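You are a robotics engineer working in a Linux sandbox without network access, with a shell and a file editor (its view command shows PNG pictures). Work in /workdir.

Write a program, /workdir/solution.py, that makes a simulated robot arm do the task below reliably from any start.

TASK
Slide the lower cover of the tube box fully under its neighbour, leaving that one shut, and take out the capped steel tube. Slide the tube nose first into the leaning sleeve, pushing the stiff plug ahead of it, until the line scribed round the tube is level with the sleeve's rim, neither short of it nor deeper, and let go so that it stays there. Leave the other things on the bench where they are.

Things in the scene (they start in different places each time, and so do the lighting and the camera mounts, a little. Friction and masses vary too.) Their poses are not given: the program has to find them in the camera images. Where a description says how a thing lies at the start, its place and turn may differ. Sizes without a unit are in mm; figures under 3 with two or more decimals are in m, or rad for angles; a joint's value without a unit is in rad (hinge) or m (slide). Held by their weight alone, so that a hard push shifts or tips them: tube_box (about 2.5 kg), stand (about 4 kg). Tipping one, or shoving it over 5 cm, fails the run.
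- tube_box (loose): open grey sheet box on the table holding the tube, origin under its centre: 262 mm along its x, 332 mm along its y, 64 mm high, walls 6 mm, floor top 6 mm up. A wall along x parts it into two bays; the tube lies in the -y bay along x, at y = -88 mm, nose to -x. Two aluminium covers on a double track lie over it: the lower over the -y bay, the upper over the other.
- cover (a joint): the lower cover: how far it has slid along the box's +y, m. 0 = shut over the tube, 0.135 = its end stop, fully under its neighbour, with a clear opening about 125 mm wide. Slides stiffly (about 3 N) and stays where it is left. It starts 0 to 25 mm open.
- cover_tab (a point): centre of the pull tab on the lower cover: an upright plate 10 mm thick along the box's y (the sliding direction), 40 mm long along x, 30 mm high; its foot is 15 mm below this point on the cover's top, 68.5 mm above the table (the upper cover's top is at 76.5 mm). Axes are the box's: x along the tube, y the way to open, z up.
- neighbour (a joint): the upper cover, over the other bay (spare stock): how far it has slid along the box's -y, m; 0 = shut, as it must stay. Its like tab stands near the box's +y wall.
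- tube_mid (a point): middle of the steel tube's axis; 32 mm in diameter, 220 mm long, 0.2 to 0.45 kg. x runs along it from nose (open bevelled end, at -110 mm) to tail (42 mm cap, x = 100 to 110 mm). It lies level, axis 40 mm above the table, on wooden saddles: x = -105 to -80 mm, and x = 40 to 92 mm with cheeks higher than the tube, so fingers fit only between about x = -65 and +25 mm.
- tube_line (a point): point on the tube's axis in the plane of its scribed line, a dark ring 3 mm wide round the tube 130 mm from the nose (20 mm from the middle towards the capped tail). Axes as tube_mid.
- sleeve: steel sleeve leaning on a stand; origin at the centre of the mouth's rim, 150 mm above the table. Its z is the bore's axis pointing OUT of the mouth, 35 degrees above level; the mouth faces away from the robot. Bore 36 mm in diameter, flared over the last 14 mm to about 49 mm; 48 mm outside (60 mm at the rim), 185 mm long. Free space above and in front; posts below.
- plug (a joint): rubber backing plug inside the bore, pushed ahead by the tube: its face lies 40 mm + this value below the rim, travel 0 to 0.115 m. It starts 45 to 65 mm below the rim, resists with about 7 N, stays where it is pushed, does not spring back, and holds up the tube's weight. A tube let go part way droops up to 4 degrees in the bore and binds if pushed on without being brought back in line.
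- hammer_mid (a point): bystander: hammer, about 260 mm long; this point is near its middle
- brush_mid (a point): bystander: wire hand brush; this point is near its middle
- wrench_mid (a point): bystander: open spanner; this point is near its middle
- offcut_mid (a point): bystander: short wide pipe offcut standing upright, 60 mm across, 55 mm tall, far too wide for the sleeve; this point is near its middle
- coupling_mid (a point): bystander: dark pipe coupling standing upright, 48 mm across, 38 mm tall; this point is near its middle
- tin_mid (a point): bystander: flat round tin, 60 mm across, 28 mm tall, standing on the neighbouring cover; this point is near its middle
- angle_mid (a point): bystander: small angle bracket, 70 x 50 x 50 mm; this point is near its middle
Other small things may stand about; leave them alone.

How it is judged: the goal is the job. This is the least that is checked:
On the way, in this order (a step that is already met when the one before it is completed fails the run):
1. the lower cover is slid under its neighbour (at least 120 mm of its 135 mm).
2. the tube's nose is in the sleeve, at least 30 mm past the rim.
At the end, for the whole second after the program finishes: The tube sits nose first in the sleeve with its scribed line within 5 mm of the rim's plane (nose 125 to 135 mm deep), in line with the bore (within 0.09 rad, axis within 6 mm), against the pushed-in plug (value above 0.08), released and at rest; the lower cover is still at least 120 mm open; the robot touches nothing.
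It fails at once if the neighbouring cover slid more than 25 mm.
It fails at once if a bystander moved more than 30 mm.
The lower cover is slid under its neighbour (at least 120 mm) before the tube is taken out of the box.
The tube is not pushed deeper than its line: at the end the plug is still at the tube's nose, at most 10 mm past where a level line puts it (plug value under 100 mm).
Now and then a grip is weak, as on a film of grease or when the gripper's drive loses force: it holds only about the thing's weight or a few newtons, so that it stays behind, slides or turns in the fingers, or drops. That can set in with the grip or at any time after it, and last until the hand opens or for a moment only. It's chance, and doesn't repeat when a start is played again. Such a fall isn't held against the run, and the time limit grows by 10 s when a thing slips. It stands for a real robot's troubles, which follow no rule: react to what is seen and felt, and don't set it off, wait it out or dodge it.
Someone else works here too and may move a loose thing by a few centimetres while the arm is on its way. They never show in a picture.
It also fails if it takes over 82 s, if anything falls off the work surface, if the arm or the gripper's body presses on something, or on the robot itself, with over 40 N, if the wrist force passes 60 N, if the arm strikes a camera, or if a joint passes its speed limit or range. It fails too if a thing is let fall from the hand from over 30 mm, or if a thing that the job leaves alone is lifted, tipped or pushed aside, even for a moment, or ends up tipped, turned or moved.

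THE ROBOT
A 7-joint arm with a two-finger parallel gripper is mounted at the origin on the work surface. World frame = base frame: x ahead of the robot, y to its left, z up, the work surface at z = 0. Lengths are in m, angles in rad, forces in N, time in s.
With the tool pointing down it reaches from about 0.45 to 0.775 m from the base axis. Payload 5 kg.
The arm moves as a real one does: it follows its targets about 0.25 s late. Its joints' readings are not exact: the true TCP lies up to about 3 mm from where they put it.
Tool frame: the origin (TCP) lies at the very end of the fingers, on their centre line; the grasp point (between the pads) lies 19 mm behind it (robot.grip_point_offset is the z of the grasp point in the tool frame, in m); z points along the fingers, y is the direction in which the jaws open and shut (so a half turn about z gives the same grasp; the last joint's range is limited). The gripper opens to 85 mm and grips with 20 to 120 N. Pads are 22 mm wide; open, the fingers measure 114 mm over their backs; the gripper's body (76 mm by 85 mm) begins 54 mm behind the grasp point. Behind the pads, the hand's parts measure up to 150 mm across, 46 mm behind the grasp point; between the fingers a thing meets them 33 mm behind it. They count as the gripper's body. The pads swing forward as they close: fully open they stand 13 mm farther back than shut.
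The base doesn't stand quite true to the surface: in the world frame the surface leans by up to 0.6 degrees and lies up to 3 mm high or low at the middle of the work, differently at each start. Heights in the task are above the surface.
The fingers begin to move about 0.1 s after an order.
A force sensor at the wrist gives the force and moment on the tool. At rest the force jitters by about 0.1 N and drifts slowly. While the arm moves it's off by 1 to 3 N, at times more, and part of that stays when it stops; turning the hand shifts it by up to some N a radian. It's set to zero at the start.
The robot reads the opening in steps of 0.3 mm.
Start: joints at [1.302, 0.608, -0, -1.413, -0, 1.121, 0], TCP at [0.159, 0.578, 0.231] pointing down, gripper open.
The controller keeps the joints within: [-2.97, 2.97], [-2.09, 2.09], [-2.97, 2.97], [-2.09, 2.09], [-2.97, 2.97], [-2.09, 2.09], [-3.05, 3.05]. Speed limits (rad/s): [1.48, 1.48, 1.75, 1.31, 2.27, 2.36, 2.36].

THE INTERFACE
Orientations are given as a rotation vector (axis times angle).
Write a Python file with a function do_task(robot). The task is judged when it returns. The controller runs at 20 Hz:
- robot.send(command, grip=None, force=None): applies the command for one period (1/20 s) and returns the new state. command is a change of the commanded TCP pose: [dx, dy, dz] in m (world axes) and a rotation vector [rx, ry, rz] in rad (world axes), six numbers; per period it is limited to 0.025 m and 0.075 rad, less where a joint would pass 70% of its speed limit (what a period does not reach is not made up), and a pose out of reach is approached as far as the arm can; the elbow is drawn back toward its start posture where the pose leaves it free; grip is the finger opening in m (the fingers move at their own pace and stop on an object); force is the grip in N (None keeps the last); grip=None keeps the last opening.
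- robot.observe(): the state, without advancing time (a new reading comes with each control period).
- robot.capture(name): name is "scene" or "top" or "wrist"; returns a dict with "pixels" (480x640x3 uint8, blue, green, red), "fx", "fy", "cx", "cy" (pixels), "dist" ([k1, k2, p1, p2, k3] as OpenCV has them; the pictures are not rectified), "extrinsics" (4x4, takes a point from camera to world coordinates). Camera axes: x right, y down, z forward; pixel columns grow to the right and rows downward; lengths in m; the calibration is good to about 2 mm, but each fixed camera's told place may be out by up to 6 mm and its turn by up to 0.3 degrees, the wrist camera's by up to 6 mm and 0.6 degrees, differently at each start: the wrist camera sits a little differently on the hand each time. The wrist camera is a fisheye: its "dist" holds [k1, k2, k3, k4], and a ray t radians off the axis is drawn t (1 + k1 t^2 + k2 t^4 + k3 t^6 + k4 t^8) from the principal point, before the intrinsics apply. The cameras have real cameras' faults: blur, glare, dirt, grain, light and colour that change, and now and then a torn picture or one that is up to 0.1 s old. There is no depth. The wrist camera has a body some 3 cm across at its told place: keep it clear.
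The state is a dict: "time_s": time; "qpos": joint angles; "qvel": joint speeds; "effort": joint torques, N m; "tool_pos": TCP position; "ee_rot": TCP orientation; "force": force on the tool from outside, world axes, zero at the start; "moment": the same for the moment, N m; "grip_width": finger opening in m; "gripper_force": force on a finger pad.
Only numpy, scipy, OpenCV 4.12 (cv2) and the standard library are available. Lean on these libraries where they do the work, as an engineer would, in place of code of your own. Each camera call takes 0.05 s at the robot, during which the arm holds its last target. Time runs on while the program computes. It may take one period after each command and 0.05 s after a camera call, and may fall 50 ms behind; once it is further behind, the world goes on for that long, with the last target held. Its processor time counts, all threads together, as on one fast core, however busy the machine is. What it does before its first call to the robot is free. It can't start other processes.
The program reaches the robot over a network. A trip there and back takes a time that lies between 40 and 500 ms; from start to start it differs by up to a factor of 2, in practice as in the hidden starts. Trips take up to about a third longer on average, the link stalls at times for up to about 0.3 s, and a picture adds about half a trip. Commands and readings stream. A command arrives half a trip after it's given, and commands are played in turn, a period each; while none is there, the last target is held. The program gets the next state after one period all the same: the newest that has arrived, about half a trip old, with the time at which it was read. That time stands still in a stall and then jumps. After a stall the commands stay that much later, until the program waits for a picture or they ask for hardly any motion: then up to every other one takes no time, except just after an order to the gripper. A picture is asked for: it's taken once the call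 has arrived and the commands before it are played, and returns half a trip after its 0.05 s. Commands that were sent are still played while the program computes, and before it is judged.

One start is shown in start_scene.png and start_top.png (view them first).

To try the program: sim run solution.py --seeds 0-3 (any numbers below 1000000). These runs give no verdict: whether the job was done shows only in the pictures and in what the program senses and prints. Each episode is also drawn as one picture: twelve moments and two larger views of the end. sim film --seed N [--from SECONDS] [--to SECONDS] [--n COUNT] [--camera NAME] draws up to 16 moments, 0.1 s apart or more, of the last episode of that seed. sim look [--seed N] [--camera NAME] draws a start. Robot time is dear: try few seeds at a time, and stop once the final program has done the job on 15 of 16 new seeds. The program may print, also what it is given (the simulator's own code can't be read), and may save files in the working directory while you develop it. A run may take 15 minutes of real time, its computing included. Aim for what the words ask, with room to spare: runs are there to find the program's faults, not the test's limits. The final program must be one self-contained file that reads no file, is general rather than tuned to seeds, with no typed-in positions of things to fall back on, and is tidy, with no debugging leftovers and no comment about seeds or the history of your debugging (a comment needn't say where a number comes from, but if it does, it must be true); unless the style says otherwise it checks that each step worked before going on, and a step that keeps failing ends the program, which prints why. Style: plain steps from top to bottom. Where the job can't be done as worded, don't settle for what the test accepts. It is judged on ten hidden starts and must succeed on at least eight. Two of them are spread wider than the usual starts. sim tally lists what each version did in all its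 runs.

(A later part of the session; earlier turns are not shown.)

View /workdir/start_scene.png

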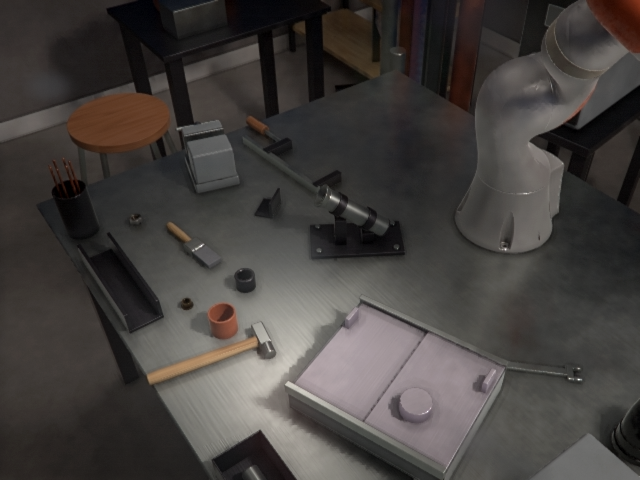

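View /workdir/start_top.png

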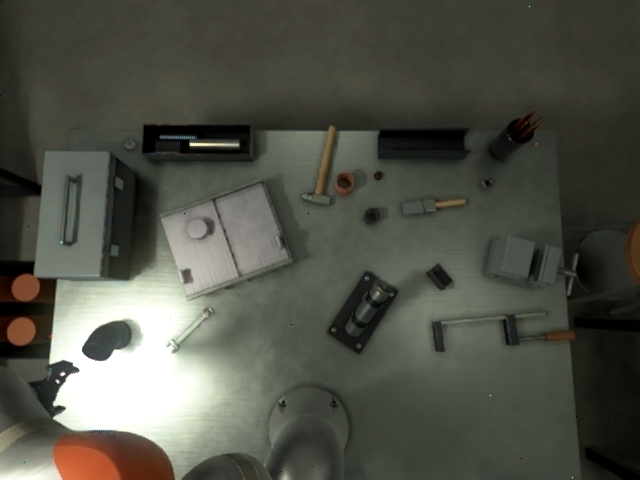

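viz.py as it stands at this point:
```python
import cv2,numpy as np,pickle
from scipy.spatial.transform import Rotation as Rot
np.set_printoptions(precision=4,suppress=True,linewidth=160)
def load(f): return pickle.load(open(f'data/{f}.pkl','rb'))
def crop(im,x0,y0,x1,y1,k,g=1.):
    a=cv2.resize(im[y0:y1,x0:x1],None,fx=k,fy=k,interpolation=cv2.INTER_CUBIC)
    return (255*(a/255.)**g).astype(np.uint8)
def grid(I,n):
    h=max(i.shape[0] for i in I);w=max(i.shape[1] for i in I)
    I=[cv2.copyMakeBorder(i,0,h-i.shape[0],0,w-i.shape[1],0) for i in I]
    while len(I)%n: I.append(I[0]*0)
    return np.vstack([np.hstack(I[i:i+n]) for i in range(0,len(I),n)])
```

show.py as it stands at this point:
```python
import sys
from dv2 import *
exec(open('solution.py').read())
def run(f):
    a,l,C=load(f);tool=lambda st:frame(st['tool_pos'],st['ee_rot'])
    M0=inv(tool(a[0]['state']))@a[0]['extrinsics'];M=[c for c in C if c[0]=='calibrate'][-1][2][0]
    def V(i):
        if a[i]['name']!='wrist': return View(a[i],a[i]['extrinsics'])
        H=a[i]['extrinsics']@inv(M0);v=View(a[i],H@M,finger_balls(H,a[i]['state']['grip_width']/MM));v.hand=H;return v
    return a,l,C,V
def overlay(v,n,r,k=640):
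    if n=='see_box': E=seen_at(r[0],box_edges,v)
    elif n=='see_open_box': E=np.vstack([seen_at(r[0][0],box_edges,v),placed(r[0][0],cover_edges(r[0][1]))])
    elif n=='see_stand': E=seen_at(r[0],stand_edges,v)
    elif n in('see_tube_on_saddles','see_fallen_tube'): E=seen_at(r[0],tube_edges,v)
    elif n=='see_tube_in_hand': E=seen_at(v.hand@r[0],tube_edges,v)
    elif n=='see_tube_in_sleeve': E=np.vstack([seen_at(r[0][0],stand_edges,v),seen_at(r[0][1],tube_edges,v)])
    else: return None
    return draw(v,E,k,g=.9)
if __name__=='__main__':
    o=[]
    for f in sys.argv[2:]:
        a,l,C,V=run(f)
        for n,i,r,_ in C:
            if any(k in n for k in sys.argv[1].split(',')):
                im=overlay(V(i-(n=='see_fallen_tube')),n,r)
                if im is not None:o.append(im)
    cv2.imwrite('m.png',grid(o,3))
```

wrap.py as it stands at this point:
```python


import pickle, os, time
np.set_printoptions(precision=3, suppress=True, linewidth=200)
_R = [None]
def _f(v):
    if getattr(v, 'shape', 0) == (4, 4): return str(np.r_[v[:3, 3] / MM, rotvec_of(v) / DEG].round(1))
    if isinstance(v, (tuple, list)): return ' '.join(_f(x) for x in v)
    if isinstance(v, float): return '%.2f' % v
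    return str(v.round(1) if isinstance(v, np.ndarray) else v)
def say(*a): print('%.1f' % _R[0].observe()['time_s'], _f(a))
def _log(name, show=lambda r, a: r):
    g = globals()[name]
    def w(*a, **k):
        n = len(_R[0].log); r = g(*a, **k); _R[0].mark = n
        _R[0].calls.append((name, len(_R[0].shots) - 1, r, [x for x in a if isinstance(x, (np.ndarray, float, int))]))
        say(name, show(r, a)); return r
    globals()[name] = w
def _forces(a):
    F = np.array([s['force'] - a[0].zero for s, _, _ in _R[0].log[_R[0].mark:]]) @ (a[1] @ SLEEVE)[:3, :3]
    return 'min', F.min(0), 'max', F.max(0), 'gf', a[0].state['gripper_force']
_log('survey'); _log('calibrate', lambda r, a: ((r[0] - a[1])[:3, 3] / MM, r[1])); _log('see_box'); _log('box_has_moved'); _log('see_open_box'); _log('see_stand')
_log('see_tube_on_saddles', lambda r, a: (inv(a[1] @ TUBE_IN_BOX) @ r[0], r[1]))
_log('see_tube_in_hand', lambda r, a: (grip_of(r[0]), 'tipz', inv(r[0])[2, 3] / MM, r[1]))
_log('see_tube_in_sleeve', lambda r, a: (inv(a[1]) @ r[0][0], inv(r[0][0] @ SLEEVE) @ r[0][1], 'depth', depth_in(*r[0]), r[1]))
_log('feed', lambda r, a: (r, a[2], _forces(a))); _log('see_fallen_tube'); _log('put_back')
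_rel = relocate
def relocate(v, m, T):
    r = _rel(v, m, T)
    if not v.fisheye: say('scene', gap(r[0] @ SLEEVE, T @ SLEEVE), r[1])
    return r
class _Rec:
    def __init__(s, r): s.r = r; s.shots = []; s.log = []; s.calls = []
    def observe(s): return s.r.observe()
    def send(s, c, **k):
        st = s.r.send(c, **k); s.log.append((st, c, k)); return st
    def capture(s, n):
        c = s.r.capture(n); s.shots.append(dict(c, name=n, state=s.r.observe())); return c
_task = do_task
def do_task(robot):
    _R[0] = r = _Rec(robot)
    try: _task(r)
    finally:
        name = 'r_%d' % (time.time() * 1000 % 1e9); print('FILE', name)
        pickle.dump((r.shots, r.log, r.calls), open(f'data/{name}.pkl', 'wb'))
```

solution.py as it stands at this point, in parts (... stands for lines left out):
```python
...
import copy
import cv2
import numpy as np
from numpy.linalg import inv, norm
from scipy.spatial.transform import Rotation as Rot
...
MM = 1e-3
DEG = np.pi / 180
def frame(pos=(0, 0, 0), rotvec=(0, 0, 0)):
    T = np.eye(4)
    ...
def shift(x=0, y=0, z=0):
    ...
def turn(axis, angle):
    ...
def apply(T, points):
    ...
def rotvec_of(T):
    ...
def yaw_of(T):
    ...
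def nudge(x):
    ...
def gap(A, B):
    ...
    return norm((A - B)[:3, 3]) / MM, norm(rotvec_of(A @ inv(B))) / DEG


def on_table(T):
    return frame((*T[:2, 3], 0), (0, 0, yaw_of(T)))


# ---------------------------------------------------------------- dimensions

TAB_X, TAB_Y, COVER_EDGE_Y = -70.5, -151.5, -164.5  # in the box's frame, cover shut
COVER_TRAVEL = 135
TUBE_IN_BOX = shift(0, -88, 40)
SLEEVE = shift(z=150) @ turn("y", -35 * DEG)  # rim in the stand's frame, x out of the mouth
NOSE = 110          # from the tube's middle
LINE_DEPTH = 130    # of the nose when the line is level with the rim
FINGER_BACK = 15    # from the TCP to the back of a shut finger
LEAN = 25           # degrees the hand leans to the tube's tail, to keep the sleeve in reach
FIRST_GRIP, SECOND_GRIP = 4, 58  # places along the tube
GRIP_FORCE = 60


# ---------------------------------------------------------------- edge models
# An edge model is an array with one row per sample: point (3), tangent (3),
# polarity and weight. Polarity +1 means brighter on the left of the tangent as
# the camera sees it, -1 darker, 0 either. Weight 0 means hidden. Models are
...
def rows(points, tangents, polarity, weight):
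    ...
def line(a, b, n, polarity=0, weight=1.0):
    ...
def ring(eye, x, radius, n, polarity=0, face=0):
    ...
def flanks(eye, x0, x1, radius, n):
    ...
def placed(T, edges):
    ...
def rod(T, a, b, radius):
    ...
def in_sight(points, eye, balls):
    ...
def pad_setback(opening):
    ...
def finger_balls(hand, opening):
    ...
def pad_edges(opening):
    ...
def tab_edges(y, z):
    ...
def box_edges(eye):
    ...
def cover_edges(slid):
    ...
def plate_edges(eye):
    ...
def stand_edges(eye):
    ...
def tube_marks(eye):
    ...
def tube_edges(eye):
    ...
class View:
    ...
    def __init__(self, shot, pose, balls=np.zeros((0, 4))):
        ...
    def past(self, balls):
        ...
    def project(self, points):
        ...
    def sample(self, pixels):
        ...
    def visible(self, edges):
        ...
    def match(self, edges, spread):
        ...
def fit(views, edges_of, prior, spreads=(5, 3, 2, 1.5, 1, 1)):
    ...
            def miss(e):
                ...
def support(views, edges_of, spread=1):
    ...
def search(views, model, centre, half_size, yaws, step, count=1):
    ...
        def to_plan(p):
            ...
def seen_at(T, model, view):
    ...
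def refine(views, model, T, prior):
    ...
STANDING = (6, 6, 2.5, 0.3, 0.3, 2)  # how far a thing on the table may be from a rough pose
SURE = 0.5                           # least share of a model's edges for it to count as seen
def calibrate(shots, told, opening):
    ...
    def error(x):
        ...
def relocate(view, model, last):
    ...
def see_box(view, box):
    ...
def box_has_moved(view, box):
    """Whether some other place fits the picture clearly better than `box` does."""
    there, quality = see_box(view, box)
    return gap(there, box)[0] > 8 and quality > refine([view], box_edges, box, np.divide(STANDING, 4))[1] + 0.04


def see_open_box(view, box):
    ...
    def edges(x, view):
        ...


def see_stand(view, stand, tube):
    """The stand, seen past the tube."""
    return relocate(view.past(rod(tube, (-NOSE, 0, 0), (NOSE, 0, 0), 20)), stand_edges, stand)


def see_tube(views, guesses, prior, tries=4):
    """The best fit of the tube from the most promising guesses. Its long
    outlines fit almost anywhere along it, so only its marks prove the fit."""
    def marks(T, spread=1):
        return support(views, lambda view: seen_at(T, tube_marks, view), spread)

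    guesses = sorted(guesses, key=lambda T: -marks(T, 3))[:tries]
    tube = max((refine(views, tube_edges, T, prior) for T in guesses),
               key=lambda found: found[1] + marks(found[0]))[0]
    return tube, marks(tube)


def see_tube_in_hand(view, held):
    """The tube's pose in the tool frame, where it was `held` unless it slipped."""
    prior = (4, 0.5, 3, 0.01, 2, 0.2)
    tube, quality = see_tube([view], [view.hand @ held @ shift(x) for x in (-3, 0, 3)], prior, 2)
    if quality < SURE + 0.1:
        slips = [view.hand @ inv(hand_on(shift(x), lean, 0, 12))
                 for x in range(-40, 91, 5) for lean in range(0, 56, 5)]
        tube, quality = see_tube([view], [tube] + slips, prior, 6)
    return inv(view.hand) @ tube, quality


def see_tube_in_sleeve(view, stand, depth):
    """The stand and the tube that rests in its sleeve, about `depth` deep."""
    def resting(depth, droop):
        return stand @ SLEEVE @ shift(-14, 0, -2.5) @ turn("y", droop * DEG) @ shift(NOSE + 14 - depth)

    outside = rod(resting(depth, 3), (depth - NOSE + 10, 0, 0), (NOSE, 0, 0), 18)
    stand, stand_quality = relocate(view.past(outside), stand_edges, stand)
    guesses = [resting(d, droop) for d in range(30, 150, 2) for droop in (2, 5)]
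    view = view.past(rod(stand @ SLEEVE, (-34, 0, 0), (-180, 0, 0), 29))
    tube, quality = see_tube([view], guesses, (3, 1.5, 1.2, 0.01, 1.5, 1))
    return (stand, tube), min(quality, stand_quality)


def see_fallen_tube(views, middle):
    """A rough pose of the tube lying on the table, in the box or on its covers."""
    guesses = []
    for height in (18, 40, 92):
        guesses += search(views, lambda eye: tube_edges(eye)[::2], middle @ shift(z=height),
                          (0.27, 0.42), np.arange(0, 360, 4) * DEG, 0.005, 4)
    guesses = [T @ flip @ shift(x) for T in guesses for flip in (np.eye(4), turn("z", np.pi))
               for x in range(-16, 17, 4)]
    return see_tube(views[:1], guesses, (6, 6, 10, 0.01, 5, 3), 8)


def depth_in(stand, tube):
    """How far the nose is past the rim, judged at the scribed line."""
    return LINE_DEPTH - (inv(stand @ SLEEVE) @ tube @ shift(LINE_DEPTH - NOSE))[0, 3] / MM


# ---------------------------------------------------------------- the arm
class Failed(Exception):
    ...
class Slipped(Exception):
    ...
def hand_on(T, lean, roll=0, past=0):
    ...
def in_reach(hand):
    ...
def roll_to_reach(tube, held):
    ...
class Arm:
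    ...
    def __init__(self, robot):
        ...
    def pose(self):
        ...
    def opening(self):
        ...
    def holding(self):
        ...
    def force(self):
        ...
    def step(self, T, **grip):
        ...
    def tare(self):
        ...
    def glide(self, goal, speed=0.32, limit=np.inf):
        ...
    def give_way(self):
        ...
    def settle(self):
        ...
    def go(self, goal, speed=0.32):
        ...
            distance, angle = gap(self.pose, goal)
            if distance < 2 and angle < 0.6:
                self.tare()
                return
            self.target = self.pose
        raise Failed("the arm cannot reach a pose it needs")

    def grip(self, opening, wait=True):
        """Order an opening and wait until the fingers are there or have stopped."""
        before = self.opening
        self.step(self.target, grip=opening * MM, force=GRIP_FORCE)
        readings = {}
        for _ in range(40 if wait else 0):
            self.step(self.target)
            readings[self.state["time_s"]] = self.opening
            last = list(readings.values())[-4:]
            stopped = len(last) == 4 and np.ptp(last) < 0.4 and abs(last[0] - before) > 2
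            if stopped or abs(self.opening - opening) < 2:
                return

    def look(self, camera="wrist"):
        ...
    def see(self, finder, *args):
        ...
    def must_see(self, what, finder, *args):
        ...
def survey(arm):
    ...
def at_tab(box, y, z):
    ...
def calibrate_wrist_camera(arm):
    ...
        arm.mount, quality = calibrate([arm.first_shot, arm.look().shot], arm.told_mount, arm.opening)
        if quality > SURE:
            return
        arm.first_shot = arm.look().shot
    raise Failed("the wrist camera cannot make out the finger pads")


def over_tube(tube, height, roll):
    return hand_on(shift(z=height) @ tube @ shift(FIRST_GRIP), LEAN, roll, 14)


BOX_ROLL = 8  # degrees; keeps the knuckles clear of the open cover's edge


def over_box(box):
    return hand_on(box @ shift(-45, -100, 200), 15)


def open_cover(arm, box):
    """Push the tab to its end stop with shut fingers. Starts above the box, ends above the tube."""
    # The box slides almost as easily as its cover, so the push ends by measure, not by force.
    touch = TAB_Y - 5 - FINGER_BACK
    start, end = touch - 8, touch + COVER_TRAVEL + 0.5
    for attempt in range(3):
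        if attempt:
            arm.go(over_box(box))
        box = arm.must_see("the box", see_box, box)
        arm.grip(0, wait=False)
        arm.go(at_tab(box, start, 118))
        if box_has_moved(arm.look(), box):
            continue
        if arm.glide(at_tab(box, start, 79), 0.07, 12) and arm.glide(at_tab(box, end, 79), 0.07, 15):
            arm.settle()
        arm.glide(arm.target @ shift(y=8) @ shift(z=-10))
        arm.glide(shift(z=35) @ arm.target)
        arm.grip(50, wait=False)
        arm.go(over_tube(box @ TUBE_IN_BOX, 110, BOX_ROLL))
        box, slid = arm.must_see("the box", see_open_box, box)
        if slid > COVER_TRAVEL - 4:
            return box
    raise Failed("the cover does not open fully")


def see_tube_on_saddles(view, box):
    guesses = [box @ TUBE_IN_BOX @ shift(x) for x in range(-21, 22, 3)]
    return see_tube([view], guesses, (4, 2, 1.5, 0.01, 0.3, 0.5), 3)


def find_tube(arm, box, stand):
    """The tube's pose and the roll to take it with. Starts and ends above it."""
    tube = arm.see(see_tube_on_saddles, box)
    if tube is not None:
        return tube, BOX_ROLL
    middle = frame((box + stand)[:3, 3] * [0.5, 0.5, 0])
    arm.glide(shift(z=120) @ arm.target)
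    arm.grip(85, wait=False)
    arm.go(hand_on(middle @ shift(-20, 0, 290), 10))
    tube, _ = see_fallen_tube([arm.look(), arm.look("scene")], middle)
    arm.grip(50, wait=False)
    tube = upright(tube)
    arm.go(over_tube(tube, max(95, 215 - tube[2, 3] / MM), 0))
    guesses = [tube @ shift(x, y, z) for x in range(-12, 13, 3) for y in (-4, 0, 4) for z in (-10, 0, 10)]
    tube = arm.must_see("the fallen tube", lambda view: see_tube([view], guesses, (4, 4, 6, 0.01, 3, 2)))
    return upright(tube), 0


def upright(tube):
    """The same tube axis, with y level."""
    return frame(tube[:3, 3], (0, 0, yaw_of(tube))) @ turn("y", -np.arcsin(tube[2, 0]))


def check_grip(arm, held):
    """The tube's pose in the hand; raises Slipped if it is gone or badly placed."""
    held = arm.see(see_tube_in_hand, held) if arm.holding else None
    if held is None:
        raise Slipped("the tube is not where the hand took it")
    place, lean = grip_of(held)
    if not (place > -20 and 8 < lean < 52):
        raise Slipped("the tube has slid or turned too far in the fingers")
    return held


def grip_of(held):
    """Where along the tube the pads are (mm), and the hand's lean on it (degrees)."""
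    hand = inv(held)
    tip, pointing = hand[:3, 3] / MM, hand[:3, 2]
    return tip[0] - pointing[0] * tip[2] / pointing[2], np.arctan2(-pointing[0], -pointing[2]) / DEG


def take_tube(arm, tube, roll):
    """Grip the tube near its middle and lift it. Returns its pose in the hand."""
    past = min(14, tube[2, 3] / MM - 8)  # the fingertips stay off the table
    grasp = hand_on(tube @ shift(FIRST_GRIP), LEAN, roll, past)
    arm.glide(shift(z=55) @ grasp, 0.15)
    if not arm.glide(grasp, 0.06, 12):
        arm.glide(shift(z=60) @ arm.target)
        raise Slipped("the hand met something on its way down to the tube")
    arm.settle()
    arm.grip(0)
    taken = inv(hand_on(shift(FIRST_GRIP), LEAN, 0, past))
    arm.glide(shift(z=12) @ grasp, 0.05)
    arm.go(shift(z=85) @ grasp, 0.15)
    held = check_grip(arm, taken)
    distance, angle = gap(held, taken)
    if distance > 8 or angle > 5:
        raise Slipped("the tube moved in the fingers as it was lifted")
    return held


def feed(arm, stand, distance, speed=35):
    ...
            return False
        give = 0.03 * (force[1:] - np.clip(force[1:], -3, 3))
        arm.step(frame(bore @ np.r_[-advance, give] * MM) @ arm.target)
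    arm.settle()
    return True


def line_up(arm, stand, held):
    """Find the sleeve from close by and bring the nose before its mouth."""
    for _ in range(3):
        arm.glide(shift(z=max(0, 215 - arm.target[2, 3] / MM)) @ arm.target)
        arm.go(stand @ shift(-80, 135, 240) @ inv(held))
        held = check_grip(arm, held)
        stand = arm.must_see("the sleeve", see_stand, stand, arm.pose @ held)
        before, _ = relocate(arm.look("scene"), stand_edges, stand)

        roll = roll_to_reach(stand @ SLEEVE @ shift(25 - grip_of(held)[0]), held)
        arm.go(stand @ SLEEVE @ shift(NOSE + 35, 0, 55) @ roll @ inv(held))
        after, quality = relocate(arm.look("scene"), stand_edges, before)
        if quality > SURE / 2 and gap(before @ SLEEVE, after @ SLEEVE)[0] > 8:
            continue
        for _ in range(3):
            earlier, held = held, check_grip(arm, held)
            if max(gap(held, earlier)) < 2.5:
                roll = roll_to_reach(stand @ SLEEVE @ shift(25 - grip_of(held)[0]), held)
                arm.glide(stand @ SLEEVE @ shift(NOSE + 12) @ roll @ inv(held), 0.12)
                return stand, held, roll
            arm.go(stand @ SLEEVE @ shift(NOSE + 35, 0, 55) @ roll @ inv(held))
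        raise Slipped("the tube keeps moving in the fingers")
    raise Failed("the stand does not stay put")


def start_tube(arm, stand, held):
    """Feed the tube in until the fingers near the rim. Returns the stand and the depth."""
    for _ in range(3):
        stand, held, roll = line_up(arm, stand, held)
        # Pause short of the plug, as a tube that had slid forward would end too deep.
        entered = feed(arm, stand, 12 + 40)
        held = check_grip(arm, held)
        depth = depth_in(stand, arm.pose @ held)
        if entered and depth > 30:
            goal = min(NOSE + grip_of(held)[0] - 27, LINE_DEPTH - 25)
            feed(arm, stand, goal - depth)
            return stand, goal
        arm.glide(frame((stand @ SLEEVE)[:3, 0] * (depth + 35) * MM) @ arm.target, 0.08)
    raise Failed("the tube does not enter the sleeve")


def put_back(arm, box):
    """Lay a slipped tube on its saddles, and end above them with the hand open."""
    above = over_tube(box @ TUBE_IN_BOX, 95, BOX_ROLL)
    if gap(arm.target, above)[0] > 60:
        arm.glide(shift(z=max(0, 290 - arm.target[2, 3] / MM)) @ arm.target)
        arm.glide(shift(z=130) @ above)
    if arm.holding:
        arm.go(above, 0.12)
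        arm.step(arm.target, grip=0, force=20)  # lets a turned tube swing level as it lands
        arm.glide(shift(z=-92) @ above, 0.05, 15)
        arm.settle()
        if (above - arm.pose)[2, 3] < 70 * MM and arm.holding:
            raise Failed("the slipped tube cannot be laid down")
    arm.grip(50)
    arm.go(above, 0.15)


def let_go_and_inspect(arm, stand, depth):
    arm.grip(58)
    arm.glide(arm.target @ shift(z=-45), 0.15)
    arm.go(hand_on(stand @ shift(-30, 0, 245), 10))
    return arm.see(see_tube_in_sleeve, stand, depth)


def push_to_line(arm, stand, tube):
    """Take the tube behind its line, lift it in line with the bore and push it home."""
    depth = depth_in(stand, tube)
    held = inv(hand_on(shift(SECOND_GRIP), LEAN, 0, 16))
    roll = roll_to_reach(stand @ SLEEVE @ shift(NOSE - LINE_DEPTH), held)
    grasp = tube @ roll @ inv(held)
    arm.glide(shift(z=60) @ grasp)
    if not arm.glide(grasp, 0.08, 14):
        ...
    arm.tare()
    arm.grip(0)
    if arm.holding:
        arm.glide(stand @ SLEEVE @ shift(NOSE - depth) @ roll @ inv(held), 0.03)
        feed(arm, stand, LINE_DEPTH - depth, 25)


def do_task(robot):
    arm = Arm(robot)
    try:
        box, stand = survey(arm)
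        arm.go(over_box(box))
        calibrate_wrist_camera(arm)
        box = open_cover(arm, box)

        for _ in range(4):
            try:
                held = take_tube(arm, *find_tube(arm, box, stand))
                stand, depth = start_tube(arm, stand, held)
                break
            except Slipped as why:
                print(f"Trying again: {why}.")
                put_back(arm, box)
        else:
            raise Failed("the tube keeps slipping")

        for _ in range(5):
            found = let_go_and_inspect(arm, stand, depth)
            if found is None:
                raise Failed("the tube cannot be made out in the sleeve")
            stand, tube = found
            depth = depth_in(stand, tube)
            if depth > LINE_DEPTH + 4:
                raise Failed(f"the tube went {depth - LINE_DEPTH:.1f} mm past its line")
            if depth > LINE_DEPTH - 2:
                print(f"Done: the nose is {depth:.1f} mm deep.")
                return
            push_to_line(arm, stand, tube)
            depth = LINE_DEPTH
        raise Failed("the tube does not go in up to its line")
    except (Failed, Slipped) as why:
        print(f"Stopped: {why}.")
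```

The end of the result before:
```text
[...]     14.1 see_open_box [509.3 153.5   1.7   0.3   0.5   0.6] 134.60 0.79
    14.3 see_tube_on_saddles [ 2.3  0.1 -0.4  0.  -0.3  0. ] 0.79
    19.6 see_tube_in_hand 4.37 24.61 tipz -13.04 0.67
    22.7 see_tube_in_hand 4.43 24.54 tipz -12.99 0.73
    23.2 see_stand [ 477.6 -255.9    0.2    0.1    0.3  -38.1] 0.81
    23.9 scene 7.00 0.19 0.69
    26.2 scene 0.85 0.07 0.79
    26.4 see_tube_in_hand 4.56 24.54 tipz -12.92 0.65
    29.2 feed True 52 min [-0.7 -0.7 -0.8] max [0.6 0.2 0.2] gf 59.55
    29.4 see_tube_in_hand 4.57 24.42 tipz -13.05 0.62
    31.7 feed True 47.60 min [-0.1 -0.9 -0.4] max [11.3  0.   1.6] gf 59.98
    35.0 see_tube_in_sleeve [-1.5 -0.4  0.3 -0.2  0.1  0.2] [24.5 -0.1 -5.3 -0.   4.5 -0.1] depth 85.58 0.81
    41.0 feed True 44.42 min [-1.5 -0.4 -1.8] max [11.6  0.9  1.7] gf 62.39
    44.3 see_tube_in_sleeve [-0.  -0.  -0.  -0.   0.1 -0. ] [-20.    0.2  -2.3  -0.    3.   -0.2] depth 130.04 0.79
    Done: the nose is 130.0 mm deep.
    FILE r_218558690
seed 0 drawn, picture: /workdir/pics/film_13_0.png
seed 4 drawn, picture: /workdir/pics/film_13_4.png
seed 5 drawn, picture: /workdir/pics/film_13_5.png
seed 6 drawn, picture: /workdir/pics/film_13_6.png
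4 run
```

```bash
cd /workdir; python3 -c "
from viz import *
cv2.imwrite('m.png',grid([crop(load(f)[0][-1]['pixels'],270,90,390,290,4,.8) for f in ('r_218554517','r_218621008','r_218555109','r_218558690')],4))"
```

View /workdir/m.png

View /workdir/pics/film_13_4.png

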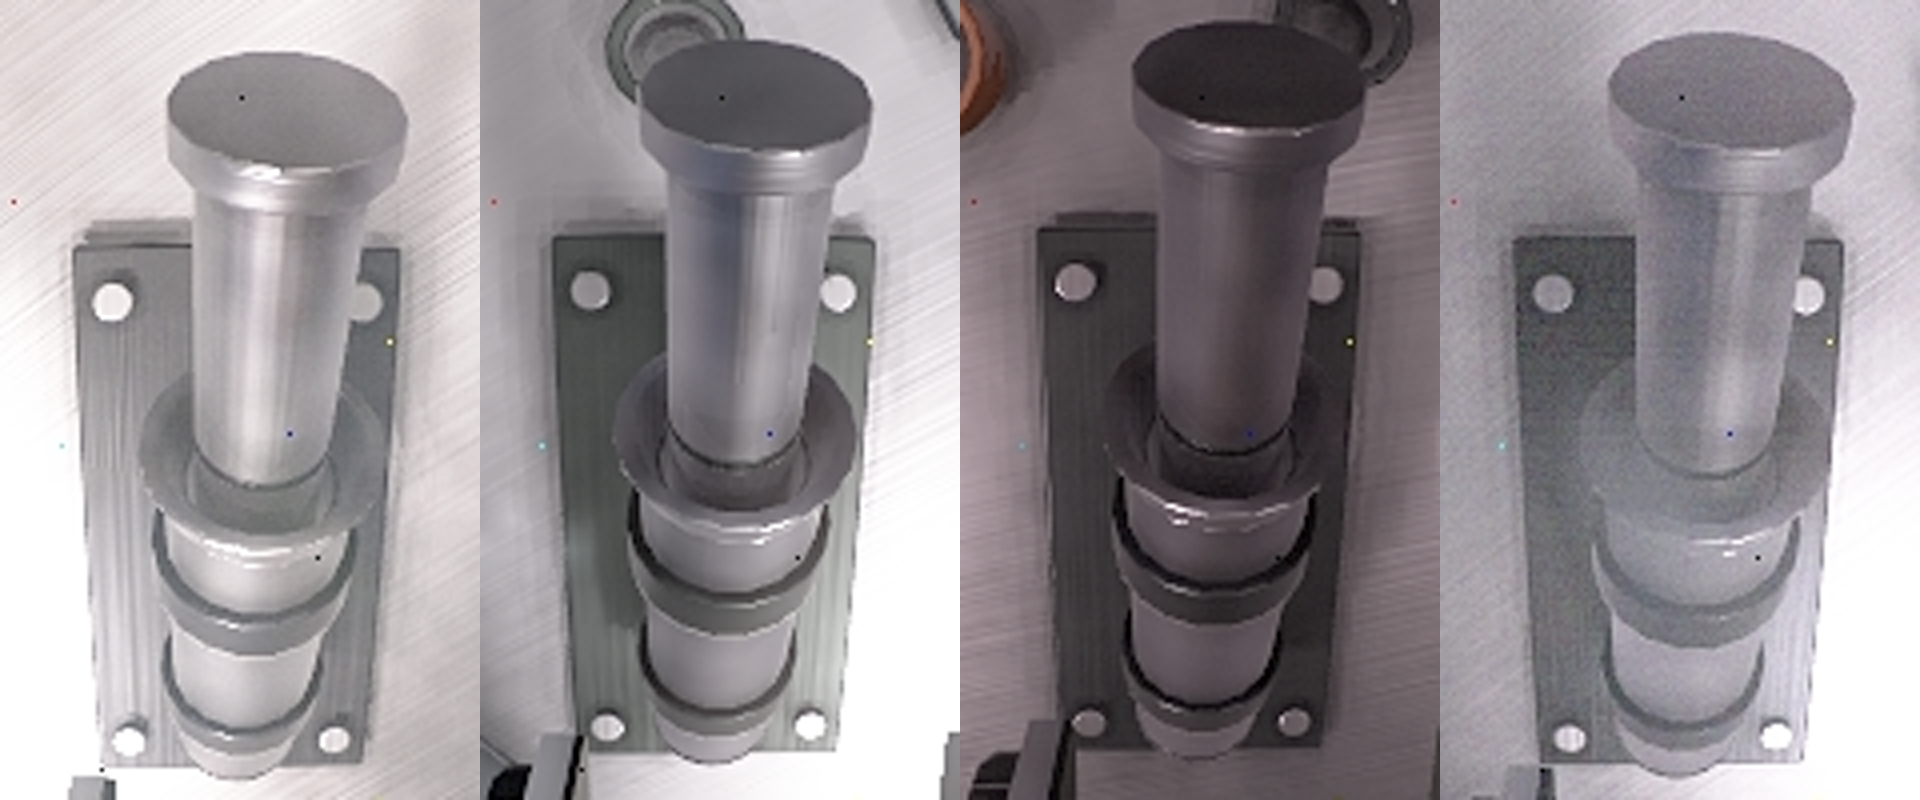

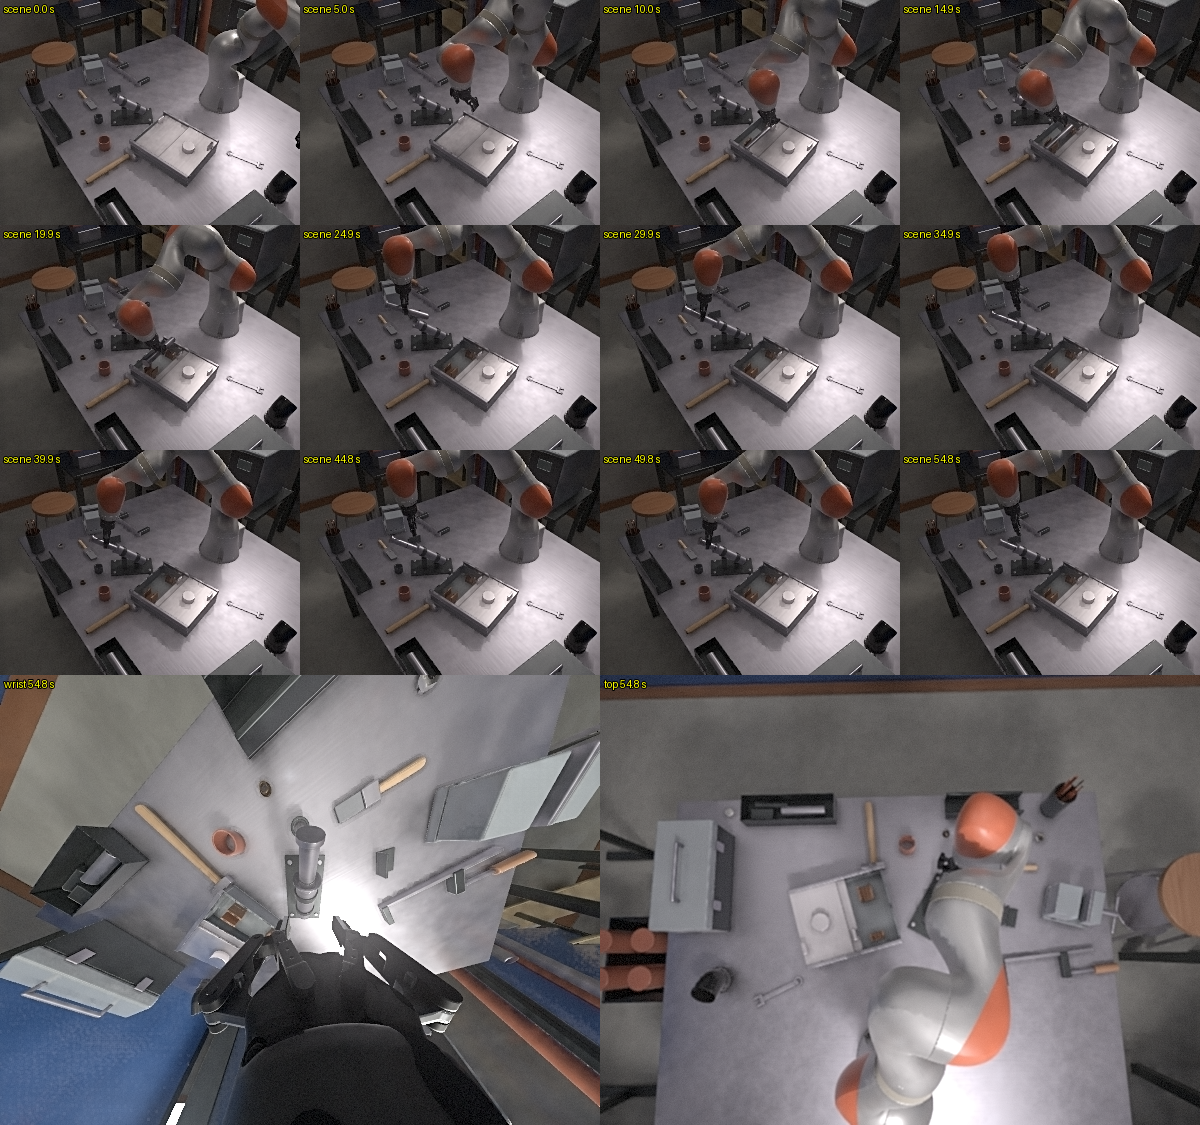

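```bash
cd /workdir; python3 - <<'E'
exec(open('ed.py').read())
rep("gap(there, box)[0] > 8 and quality","gap(there, box)[0] > 13 and quality")
between('def see_tube_on_saddles','def upright','''def find_tube(arm, box, stand):
    """The tube's pose and the hand's pose to take it with. Ends above it."""
    if gap(arm.target, over_tube(box))[0] < 60:
        tube = arm.see(see_tube_on_saddles, box)
        if tube is not None:
            return tube, box_grasp(tube)

    middle = frame((box + stand)[:3, 3] * [0.5, 0.5, 0])
    arm.grip(85, wait=False)
    arm.rise_to(240)
    arm.go(hand_on(middle @ shift(-20, 0, 290), 10))
    tube = upright(arm.must_see("the fallen tube", see_fallen_tube, middle))
    arm.grip(50, wait=False)
    arm.go(frame((0, 0, 0.2 - tube[2, 3])) @ hand_on(tube, LEAN))
    tube = upright(arm.must_see("the fallen tube", see_tube_near, tube))
    if gap(tube, box @ TUBE_IN_BOX)[0] < 25:
        return tube, box_grasp(tube)
    return tube, hand_on(tube @ shift(FIRST_GRIP), LEAN, 0, 11)


''')
i=s.index('def upright');j=s.index('def check_grip');up=s[i:j];s=s[:i]+s[j:]
rep('''# ---------------------------------------------------------------- dimensions''',up+'''# ---------------------------------------------------------------- dimensions''')
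between('def see_fallen_tube','def depth_in','''def see_tube_on_saddles(view, box):
    guesses = [box @ TUBE_IN_BOX @ shift(x) for x in range(-21, 22, 3)]
    return see_tube(view, guesses, (4, 2, 1.5, 0.01, 0.3, 0.5), 3)


def see_fallen_tube(view, middle):
    """The tube lying anywhere round `middle`: on the table, in the box or on its covers."""
    guesses = []
    for height in (18, 40, 92):
        guesses += search([view], lambda eye: tube_edges(eye)[::2], middle @ shift(z=height),
                          (0.27, 0.42), np.arange(0, 360, 4) * DEG, 0.005, 4)
    guesses = [T @ flip @ shift(x) for T in guesses for flip in (np.eye(4), turn("z", np.pi))
               for x in range(-16, 17, 4)]
    return see_tube(view, guesses, (6, 6, 10, 0.01, 5, 3), 8)


def see_tube_near(view, tube):
    guesses = [tube @ shift(x, y, z) for x in range(-12, 13, 3) for y in (-4, 0, 4) for z in (-10, 0, 10)]
    return see_tube(view, guesses, (4, 4, 6, 0.01, 3, 2), 6)


''')
between('def see_tube(views','def see_tube_in_hand','''def see_tube(view, guesses, prior, tries):
    """The best fit of the tube from the most promising guesses. Its long
    outlines fit almost anywhere along it, so only its marks prove the fit."""
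    def marks(T, spread=1):
        return support([view], lambda _: seen_at(T, tube_marks, view), spread)

    guesses = sorted(guesses, key=lambda T: -marks(T, 3))[:tries]
    tube, _ = max((refine([view], tube_edges, T, prior) for T in guesses),
                  key=lambda found: found[1] + marks(found[0]))
    return tube, marks(tube)


''')
s=s.replace("see_tube([view], ","see_tube(view, ").replace("(3, 1.5, 1.2, 0.01, 1.5, 1))","(3, 1.5, 1.2, 0.01, 1.5, 1), 4)")
between('def over_tube(','def over_box','''def box_grasp(tube):
    """The grip on the tube on its saddles, rolled to keep the knuckles clear of the cover."""
    return hand_on(tube @ shift(FIRST_GRIP), LEAN, 8, 14)


def over_tube(box):
    return shift(z=105) @ box_grasp(box @ TUBE_IN_BOX)


''')
rep("arm.go(over_tube(box @ TUBE_IN_BOX, 110, BOX_ROLL))","arm.go(over_tube(box))")
rep('''    def grip(self''','''    def rise_to(self, height):
        if self.target[2, 3] < height * MM:
            self.glide(frame((0, 0, height * MM - self.target[2, 3])) @ self.target)

    def grip(self''')
between('def take_tube','def feed','''def take_tube(arm, tube, grasp):
    """Grip the tube near its middle and lift it. Returns its pose in the hand."""
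    arm.glide(shift(z=55) @ grasp, 0.15)
    if not arm.glide(grasp, 0.06, 12):
        arm.go(shift(z=105) @ grasp)
        raise Slipped("the hand met something on its way down to the tube")
    arm.settle()
    arm.grip(0)
    arm.glide(shift(z=12) @ grasp, 0.05)
    arm.go(shift(z=90) @ grasp, 0.15)
    taken = inv(grasp) @ tube
    taken = taken @ turn("x", np.arctan2(taken[1, 2], taken[1, 1]) * -1 + np.pi)
    held = check_grip(arm, taken)
    distance, angle = gap(held, taken)
    if distance > 8 or angle > 5:
        raise Slipped("the tube moved in the fingers as it was lifted")
    return held


''')
rep('''    taken = inv(grasp) @ tube
    taken = taken @ turn("x", np.arctan2(taken[1, 2], taken[1, 1]) * -1 + np.pi)
''','''    taken = inv(hand_on(shift(FIRST_GRIP), LEAN, 0, 13))
''')
rep("def take_tube(arm, tube, grasp):","def take_tube(arm, grasp):")
s=s.replace("return tube, box_grasp(tube)","return box_grasp(tube)").replace("return tube, hand_on(tube @ shift(FIRST_GRIP), LEAN, 0, 11)","return hand_on(tube @ shift(FIRST_GRIP), LEAN, 0, 11)")
rep('''"""The tube's pose and the hand's pose to take it with. Ends above it."""''','''"""The hand's pose for taking the tube, on its saddles or where it fell. Ends above it."""''')
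between('def line_up','def let_go_and_inspect','''def line_up(arm, stand, held):
    """Find the sleeve from close by and bring the nose before its mouth."""
    def before_mouth(out, up):
        roll = roll_to_reach(stand @ SLEEVE @ shift(RIM_CLEAR - grip_of(held)[0]), held)
        return stand @ SLEEVE @ shift(NOSE + out, 0, up) @ roll @ inv(held)

    for _ in range(3):
        arm.rise_to(215)
        arm.go(stand @ shift(-80, 135, 240) @ inv(held))
        held = check_grip(arm, held)
        stand = arm.must_see("the sleeve", see_stand, stand, arm.pose @ held)

        # From here on the hand hides the stand from the wrist camera; the scene camera keeps watch.
        before, _ = relocate(arm.look("scene"), stand_edges, stand)
        arm.go(before_mouth(35, 55))
        after, quality = relocate(arm.look("scene"), stand_edges, before)
        if quality > SURE and gap(before @ SLEEVE, after @ SLEEVE)[0] > 8:
            continue

        for _ in range(3):
            earlier, held = held, check_grip(arm, held)
            if max(gap(held, earlier)) < 2.5:
                arm.glide(before_mouth(12, 0), 0.12)
                return stand, held
            arm.go(before_mouth(35, 55))
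        raise Slipped("the tube keeps moving in the fingers")
    raise Failed("the stand does not stay put")


def start_tube(arm, stand, held):
    """Feed the tube in until the fingers near the rim. Returns the stand and the depth."""
    for _ in range(3):
        stand, held = line_up(arm, stand, held)
        # Check short of the plug: a tube that had slid forward would end too deep.
        entered = feed(arm, stand, 12 + 40)
        if not arm.holding:
            return stand, 50
        now = arm.see(see_tube_in_hand, held)
        if entered and now is not None:
            nose = (inv(stand @ SLEEVE) @ arm.pose @ now @ shift(-NOSE))[:3, 3] / MM
            if nose[0] < -30 and norm(nose[1:]) < 12:
                depth = min(NOSE + grip_of(now)[0] - RIM_CLEAR, LINE_DEPTH - 25)
                feed(arm, stand, depth + nose[0])
                return stand, depth
        arm.go(frame((stand @ SLEEVE)[:3, 0] * 80 * MM) @ arm.target, 0.08)
        held = check_grip(arm, held)
    raise Failed("the tube does not enter the sleeve")


def put_back(arm, box):
    """Lay a slipped tube on its saddles, and end above them with the hand open."""
    above = over_tube(box)
    if arm.holding and gap(arm.target, above)[0] > 60:
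        arm.rise_to(290)
        arm.go(shift(z=130) @ above)
    if arm.holding:
        arm.go(above, 0.12)
        arm.step(arm.target, grip=0, force=20)  # lets a turned tube swing level as it lands
        arm.glide(shift(z=-102) @ above, 0.05, 15)
        arm.settle()
        if arm.holding and (above - arm.pose)[2, 3] < 80 * MM:
            raise Failed("the slipped tube cannot be laid down")
        arm.grip(50)
        arm.go(above, 0.15)
    arm.grip(50)


''')
rep("GRIP_FORCE = 60","RIM_CLEAR = 27      # from the rim to the middle of the pads, at the closest\nGRIP_FORCE = 60     # N")
s=s[:s.index('def do_task')]+'''def seat_tube(arm, stand, depth):
    """Let go, measure, and push on until the line is level. Returns the nose's depth."""
    for _ in range(5):
        found = let_go_and_inspect(arm, stand, depth)
        if found is None:
            raise Slipped("the tube is not to be seen in the sleeve")
        stand, tube = found
        depth = depth_in(stand, tube)
        if depth > LINE_DEPTH + 4:
            raise Failed(f"the tube went {depth - LINE_DEPTH:.1f} mm past its line")
        if depth > LINE_DEPTH - 2:
            return depth
        push_to_line(arm, stand, tube)
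        depth = LINE_DEPTH
    arm.grip(58)
    raise Failed("the tube does not go in up to its line")


def do_task(robot):
    arm = Arm(robot)
    try:
        box, stand = survey(arm)
        arm.go(over_box(box))
        calibrate_wrist_camera(arm)
        box = open_cover(arm, box)
        for _ in range(4):
            try:
                grasp = find_tube(arm, box, stand)
                held = take_tube(arm, grasp)
                stand, depth = start_tube(arm, stand, held)
                depth = seat_tube(arm, stand, depth)
                print(f"Done: the nose is {depth:.1f} mm deep.")
                return
            except Slipped as why:
                print(f"Taking the tube again: {why}.")
                put_back(arm, box)
        raise Failed("the tube keeps slipping")
    except Failed as why:
        print(f"Stopped: {why}.")
'''
save()
w=open('show.py').read().replace("i-(n=='see_fallen_tube')","i").replace("'see_fallen_tube')","'see_fallen_tube','see_tube_near')");open('show.py','w').write(w)
w=open('wrap.py').read().replace("_log('put_back')","_log('put_back'); _log('see_tube_near')");open('wrap.py','w').write(w)
E
cat > inj.py <<'E'

# test harness: loosen the fingers once, DELAY s after the function named WHERE is entered
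_inj = dict(t=None, n=0)
_g = globals()[WHERE]
def _w(*a, **k):
    if _inj['t'] is None: _inj['t'] = _R[0].observe()['time_s'] + DELAY
    return _g(*a, **k)
globals()[WHERE] = _w
_send = _Rec.send
def _s(s, c, **k):
    if _inj['t'] is not None and s.observe()['time_s'] > _inj['t'] and _inj['n'] <= STEPS:
        k = dict(grip=WIDTH if _inj['n'] < STEPS else 0, force=60)
        if _inj['n'] == 0: say('INJECT', s.observe()['tool_pos'] * 1e3)
        _inj['n'] += 1
    return _send(s, c, **k)
_Rec.send = _s
E
cat > inj.sh <<'E'
# where delay width steps seed
n=inj_$5.py; (cat solution.py wrap.py; echo "WHERE,DELAY,WIDTH,STEPS='$1',$2,$3,$4"; cat inj.py) > $n; sim run $n --seeds $5 | grep -v -e see_box -e calibrate -e box_has -e ' scene '
E
bash inj.sh take_tube 3.2 0.036 20 7; bash inj.sh line_up 1.6 0.036 10 8;  bash inj.sh line_up 5.3 0.0318 6 9
```

```text
seed 7: ran (51.73 s, 3.5 s of it while the program computed)
  peaks (forces smoothed over 0.04 s; joint_speed as a share of its limit): {'wrist_N': 10.16, 'joint_speed': 0.49}
  printed:
    1.3 survey [562. 234.   0.   0.   0.  -6.] [ 586. -354.    0.    0.    0.  -20.]
    13.5 see_open_box [567.4 228.4   1.2   1.3  -0.1  -5.3] 136.68 0.84
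    13.7 see_tube_on_saddles [ 0.9  1.1  1.8  0.  -0.2  0.1] 0.81
    17.0 INJECT [557.9 143.5  28.6]
    Taking the tube again: the tube is not where the hand took it.
    19.7 put_back None
    20.0 see_tube_on_saddles [ 0.9  1.9  1.9  0.  -0.1 -0. ] 0.74
    25.4 see_tube_in_hand 3.65 24.53 tipz -13.18 0.77
    28.7 see_tube_in_hand 3.64 24.66 tipz -12.93 0.72
    29.1 see_stand [ 584.7 -357.7   -2.8    0.2   -0.1  -20.6] 0.85
    32.2 see_tube_in_hand 3.78 24.31 tipz -13.33 0.70
    34.9 feed True 52 min [-0.4 -1.2 -0.8] max [0.8 0.3 1.6] gf 59.53
    35.1 see_tube_in_hand 3.86 23.73 tipz -13.40 0.70
    37.3 feed True 46.23 min [-0.2 -1.4 -0.9] max [9.9 0.8 1.6] gf 59.92
    40.7 see_tube_in_sleeve [-2.1 -0.7  0.3 -0.   0.1 -0.3] [25.1 -0.2 -5.3 -0.   5.2 -0.1] depth 84.95 0.84
    47.2 feed True 45.05 min [-2.2 -0.3 -2.5] max [10.   1.1  0.1] gf 59.64
    50.4 see_tube_in_sleeve [-0.  0. -0.  0.  0.  0.] [-20.    0.4  -2.1  -0.    3.8  -0.1] depth 130.01 0.83
    Done: the nose is 130.0 mm deep.
    FILE r_218791265
seed 7 drawn, picture: /workdir/pics/film_14_7.png
1 run
seed 8: stopped at 43.91 s: the force at the wrist passed 60 N (43.91 s, 5.31 s of it while the program computed)
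  peaks (forces smoothed over 0.04 s; joint_speed as a share of its limit): {'wrist_N': 63.28, 'joint_speed': 0.57}; upsets: ['stand was moved 16 mm at 31.6 s']
  printed:
    1.3 survey [562. 186.   0.   0.   0.   0.] [ 478. -246.    0.    0.    0.  -25.]
    14.5 see_open_box [546.1 183.2  -3.9   0.4  -0.6   0.2] 134.35 0.77
    14.8 see_tube_on_saddles [2.9 0.9 1.9 0.  0.1 0. ] 0.83
    19.8 see_tube_in_hand 4.74 24.25 tipz -13.05 0.75
    21.5 INJECT [479.  -55.3 224.6]
    22.7 see_tube_in_hand 26.84 54.12 tipz -8.15 0.27
    23.4 see_tube_in_hand 33.54 45.37 tipz -8.17 0.28
    24.1 see_tube_in_hand 33.22 45.46 tipz -8.04 0.28
    Taking the tube again: the tube is not where the hand took it.
    24.7 put_back None
    28.5 see_fallen_tube [ 432.9 -110.9   14.6   -0.1   -0.2  -28.5] 0.66
    30.7 see_tube_near [ 429.8 -112.6   16.2   -0.3   -1.   -28.2] 0.80
    36.8 see_tube_in_hand 0.70 7.59 tipz -9.21 0.54
    Taking the tube again: the tube has slid or turned too far in the fingers.
    FILE r_218858963
seed 8 drawn, picture: /workdir/pics/film_15_8.png
1 run
seed 9: ran (44.81 s, 4.32 s of it while the program computed)
  peaks (forces smoothed over 0.04 s; joint_speed as a share of its limit): {'wrist_N': 9.48, 'joint_speed': 0.55}
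  printed:
    1.3 survey [502. 162.   0.   0.   0.   0.] [ 436. -252.    0.    0.    0.  -35.]
    14.0 see_open_box [495.6 152.2  -2.8  -0.3   0.1  -0.1] 133.88 0.79
    14.3 see_tube_on_saddles [ 2.6 -0.2 -0.6  0.  -0.2  0.1] 0.78
    19.2 see_tube_in_hand 5.12 24.93 tipz -12.65 0.69
    22.0 see_tube_in_hand 5.17 24.70 tipz -12.85 0.77
    22.8 see_stand [ 437.2 -261.8   -0.7   -0.2   -0.1  -33.3] 0.81
    24.6 INJECT [ 503.4 -270.6  257.9]
    26.0 see_tube_in_hand 5.31 24.52 tipz -12.96 0.69
    28.8 feed True 52 min [-0.5 -1.  -1.1] max [0.7 0.4 0.2] gf 60.62
    29.1 see_tube_in_hand 5.36 24.50 tipz -13.02 0.63
    31.3 feed True 48.40 min [ 0.1 -0.5 -0.4] max [9.2 1.4 1. ] gf 61.08
    34.4 see_tube_in_sleeve [-1.7 -0.8 -0.2 -0.1  0.2 -0.1] [24.6  0.5 -5.2  0.   4.2  0. ] depth 85.47 0.78
    40.5 feed True 44.53 min [-1.3 -0.  -2. ] max [9.8 1.2 1.2] gf 59.75
    43.5 see_tube_in_sleeve [-0.1 -0.1 -0.1 -0.1  0.  -0. ] [-19.9   0.   -2.1   0.    3.4   0.1] depth 129.94 0.70
    Done: the nose is 129.9 mm deep.
    FILE r_218922421
seed 9 drawn, picture: /workdir/pics/film_16_9.png
1 run
```

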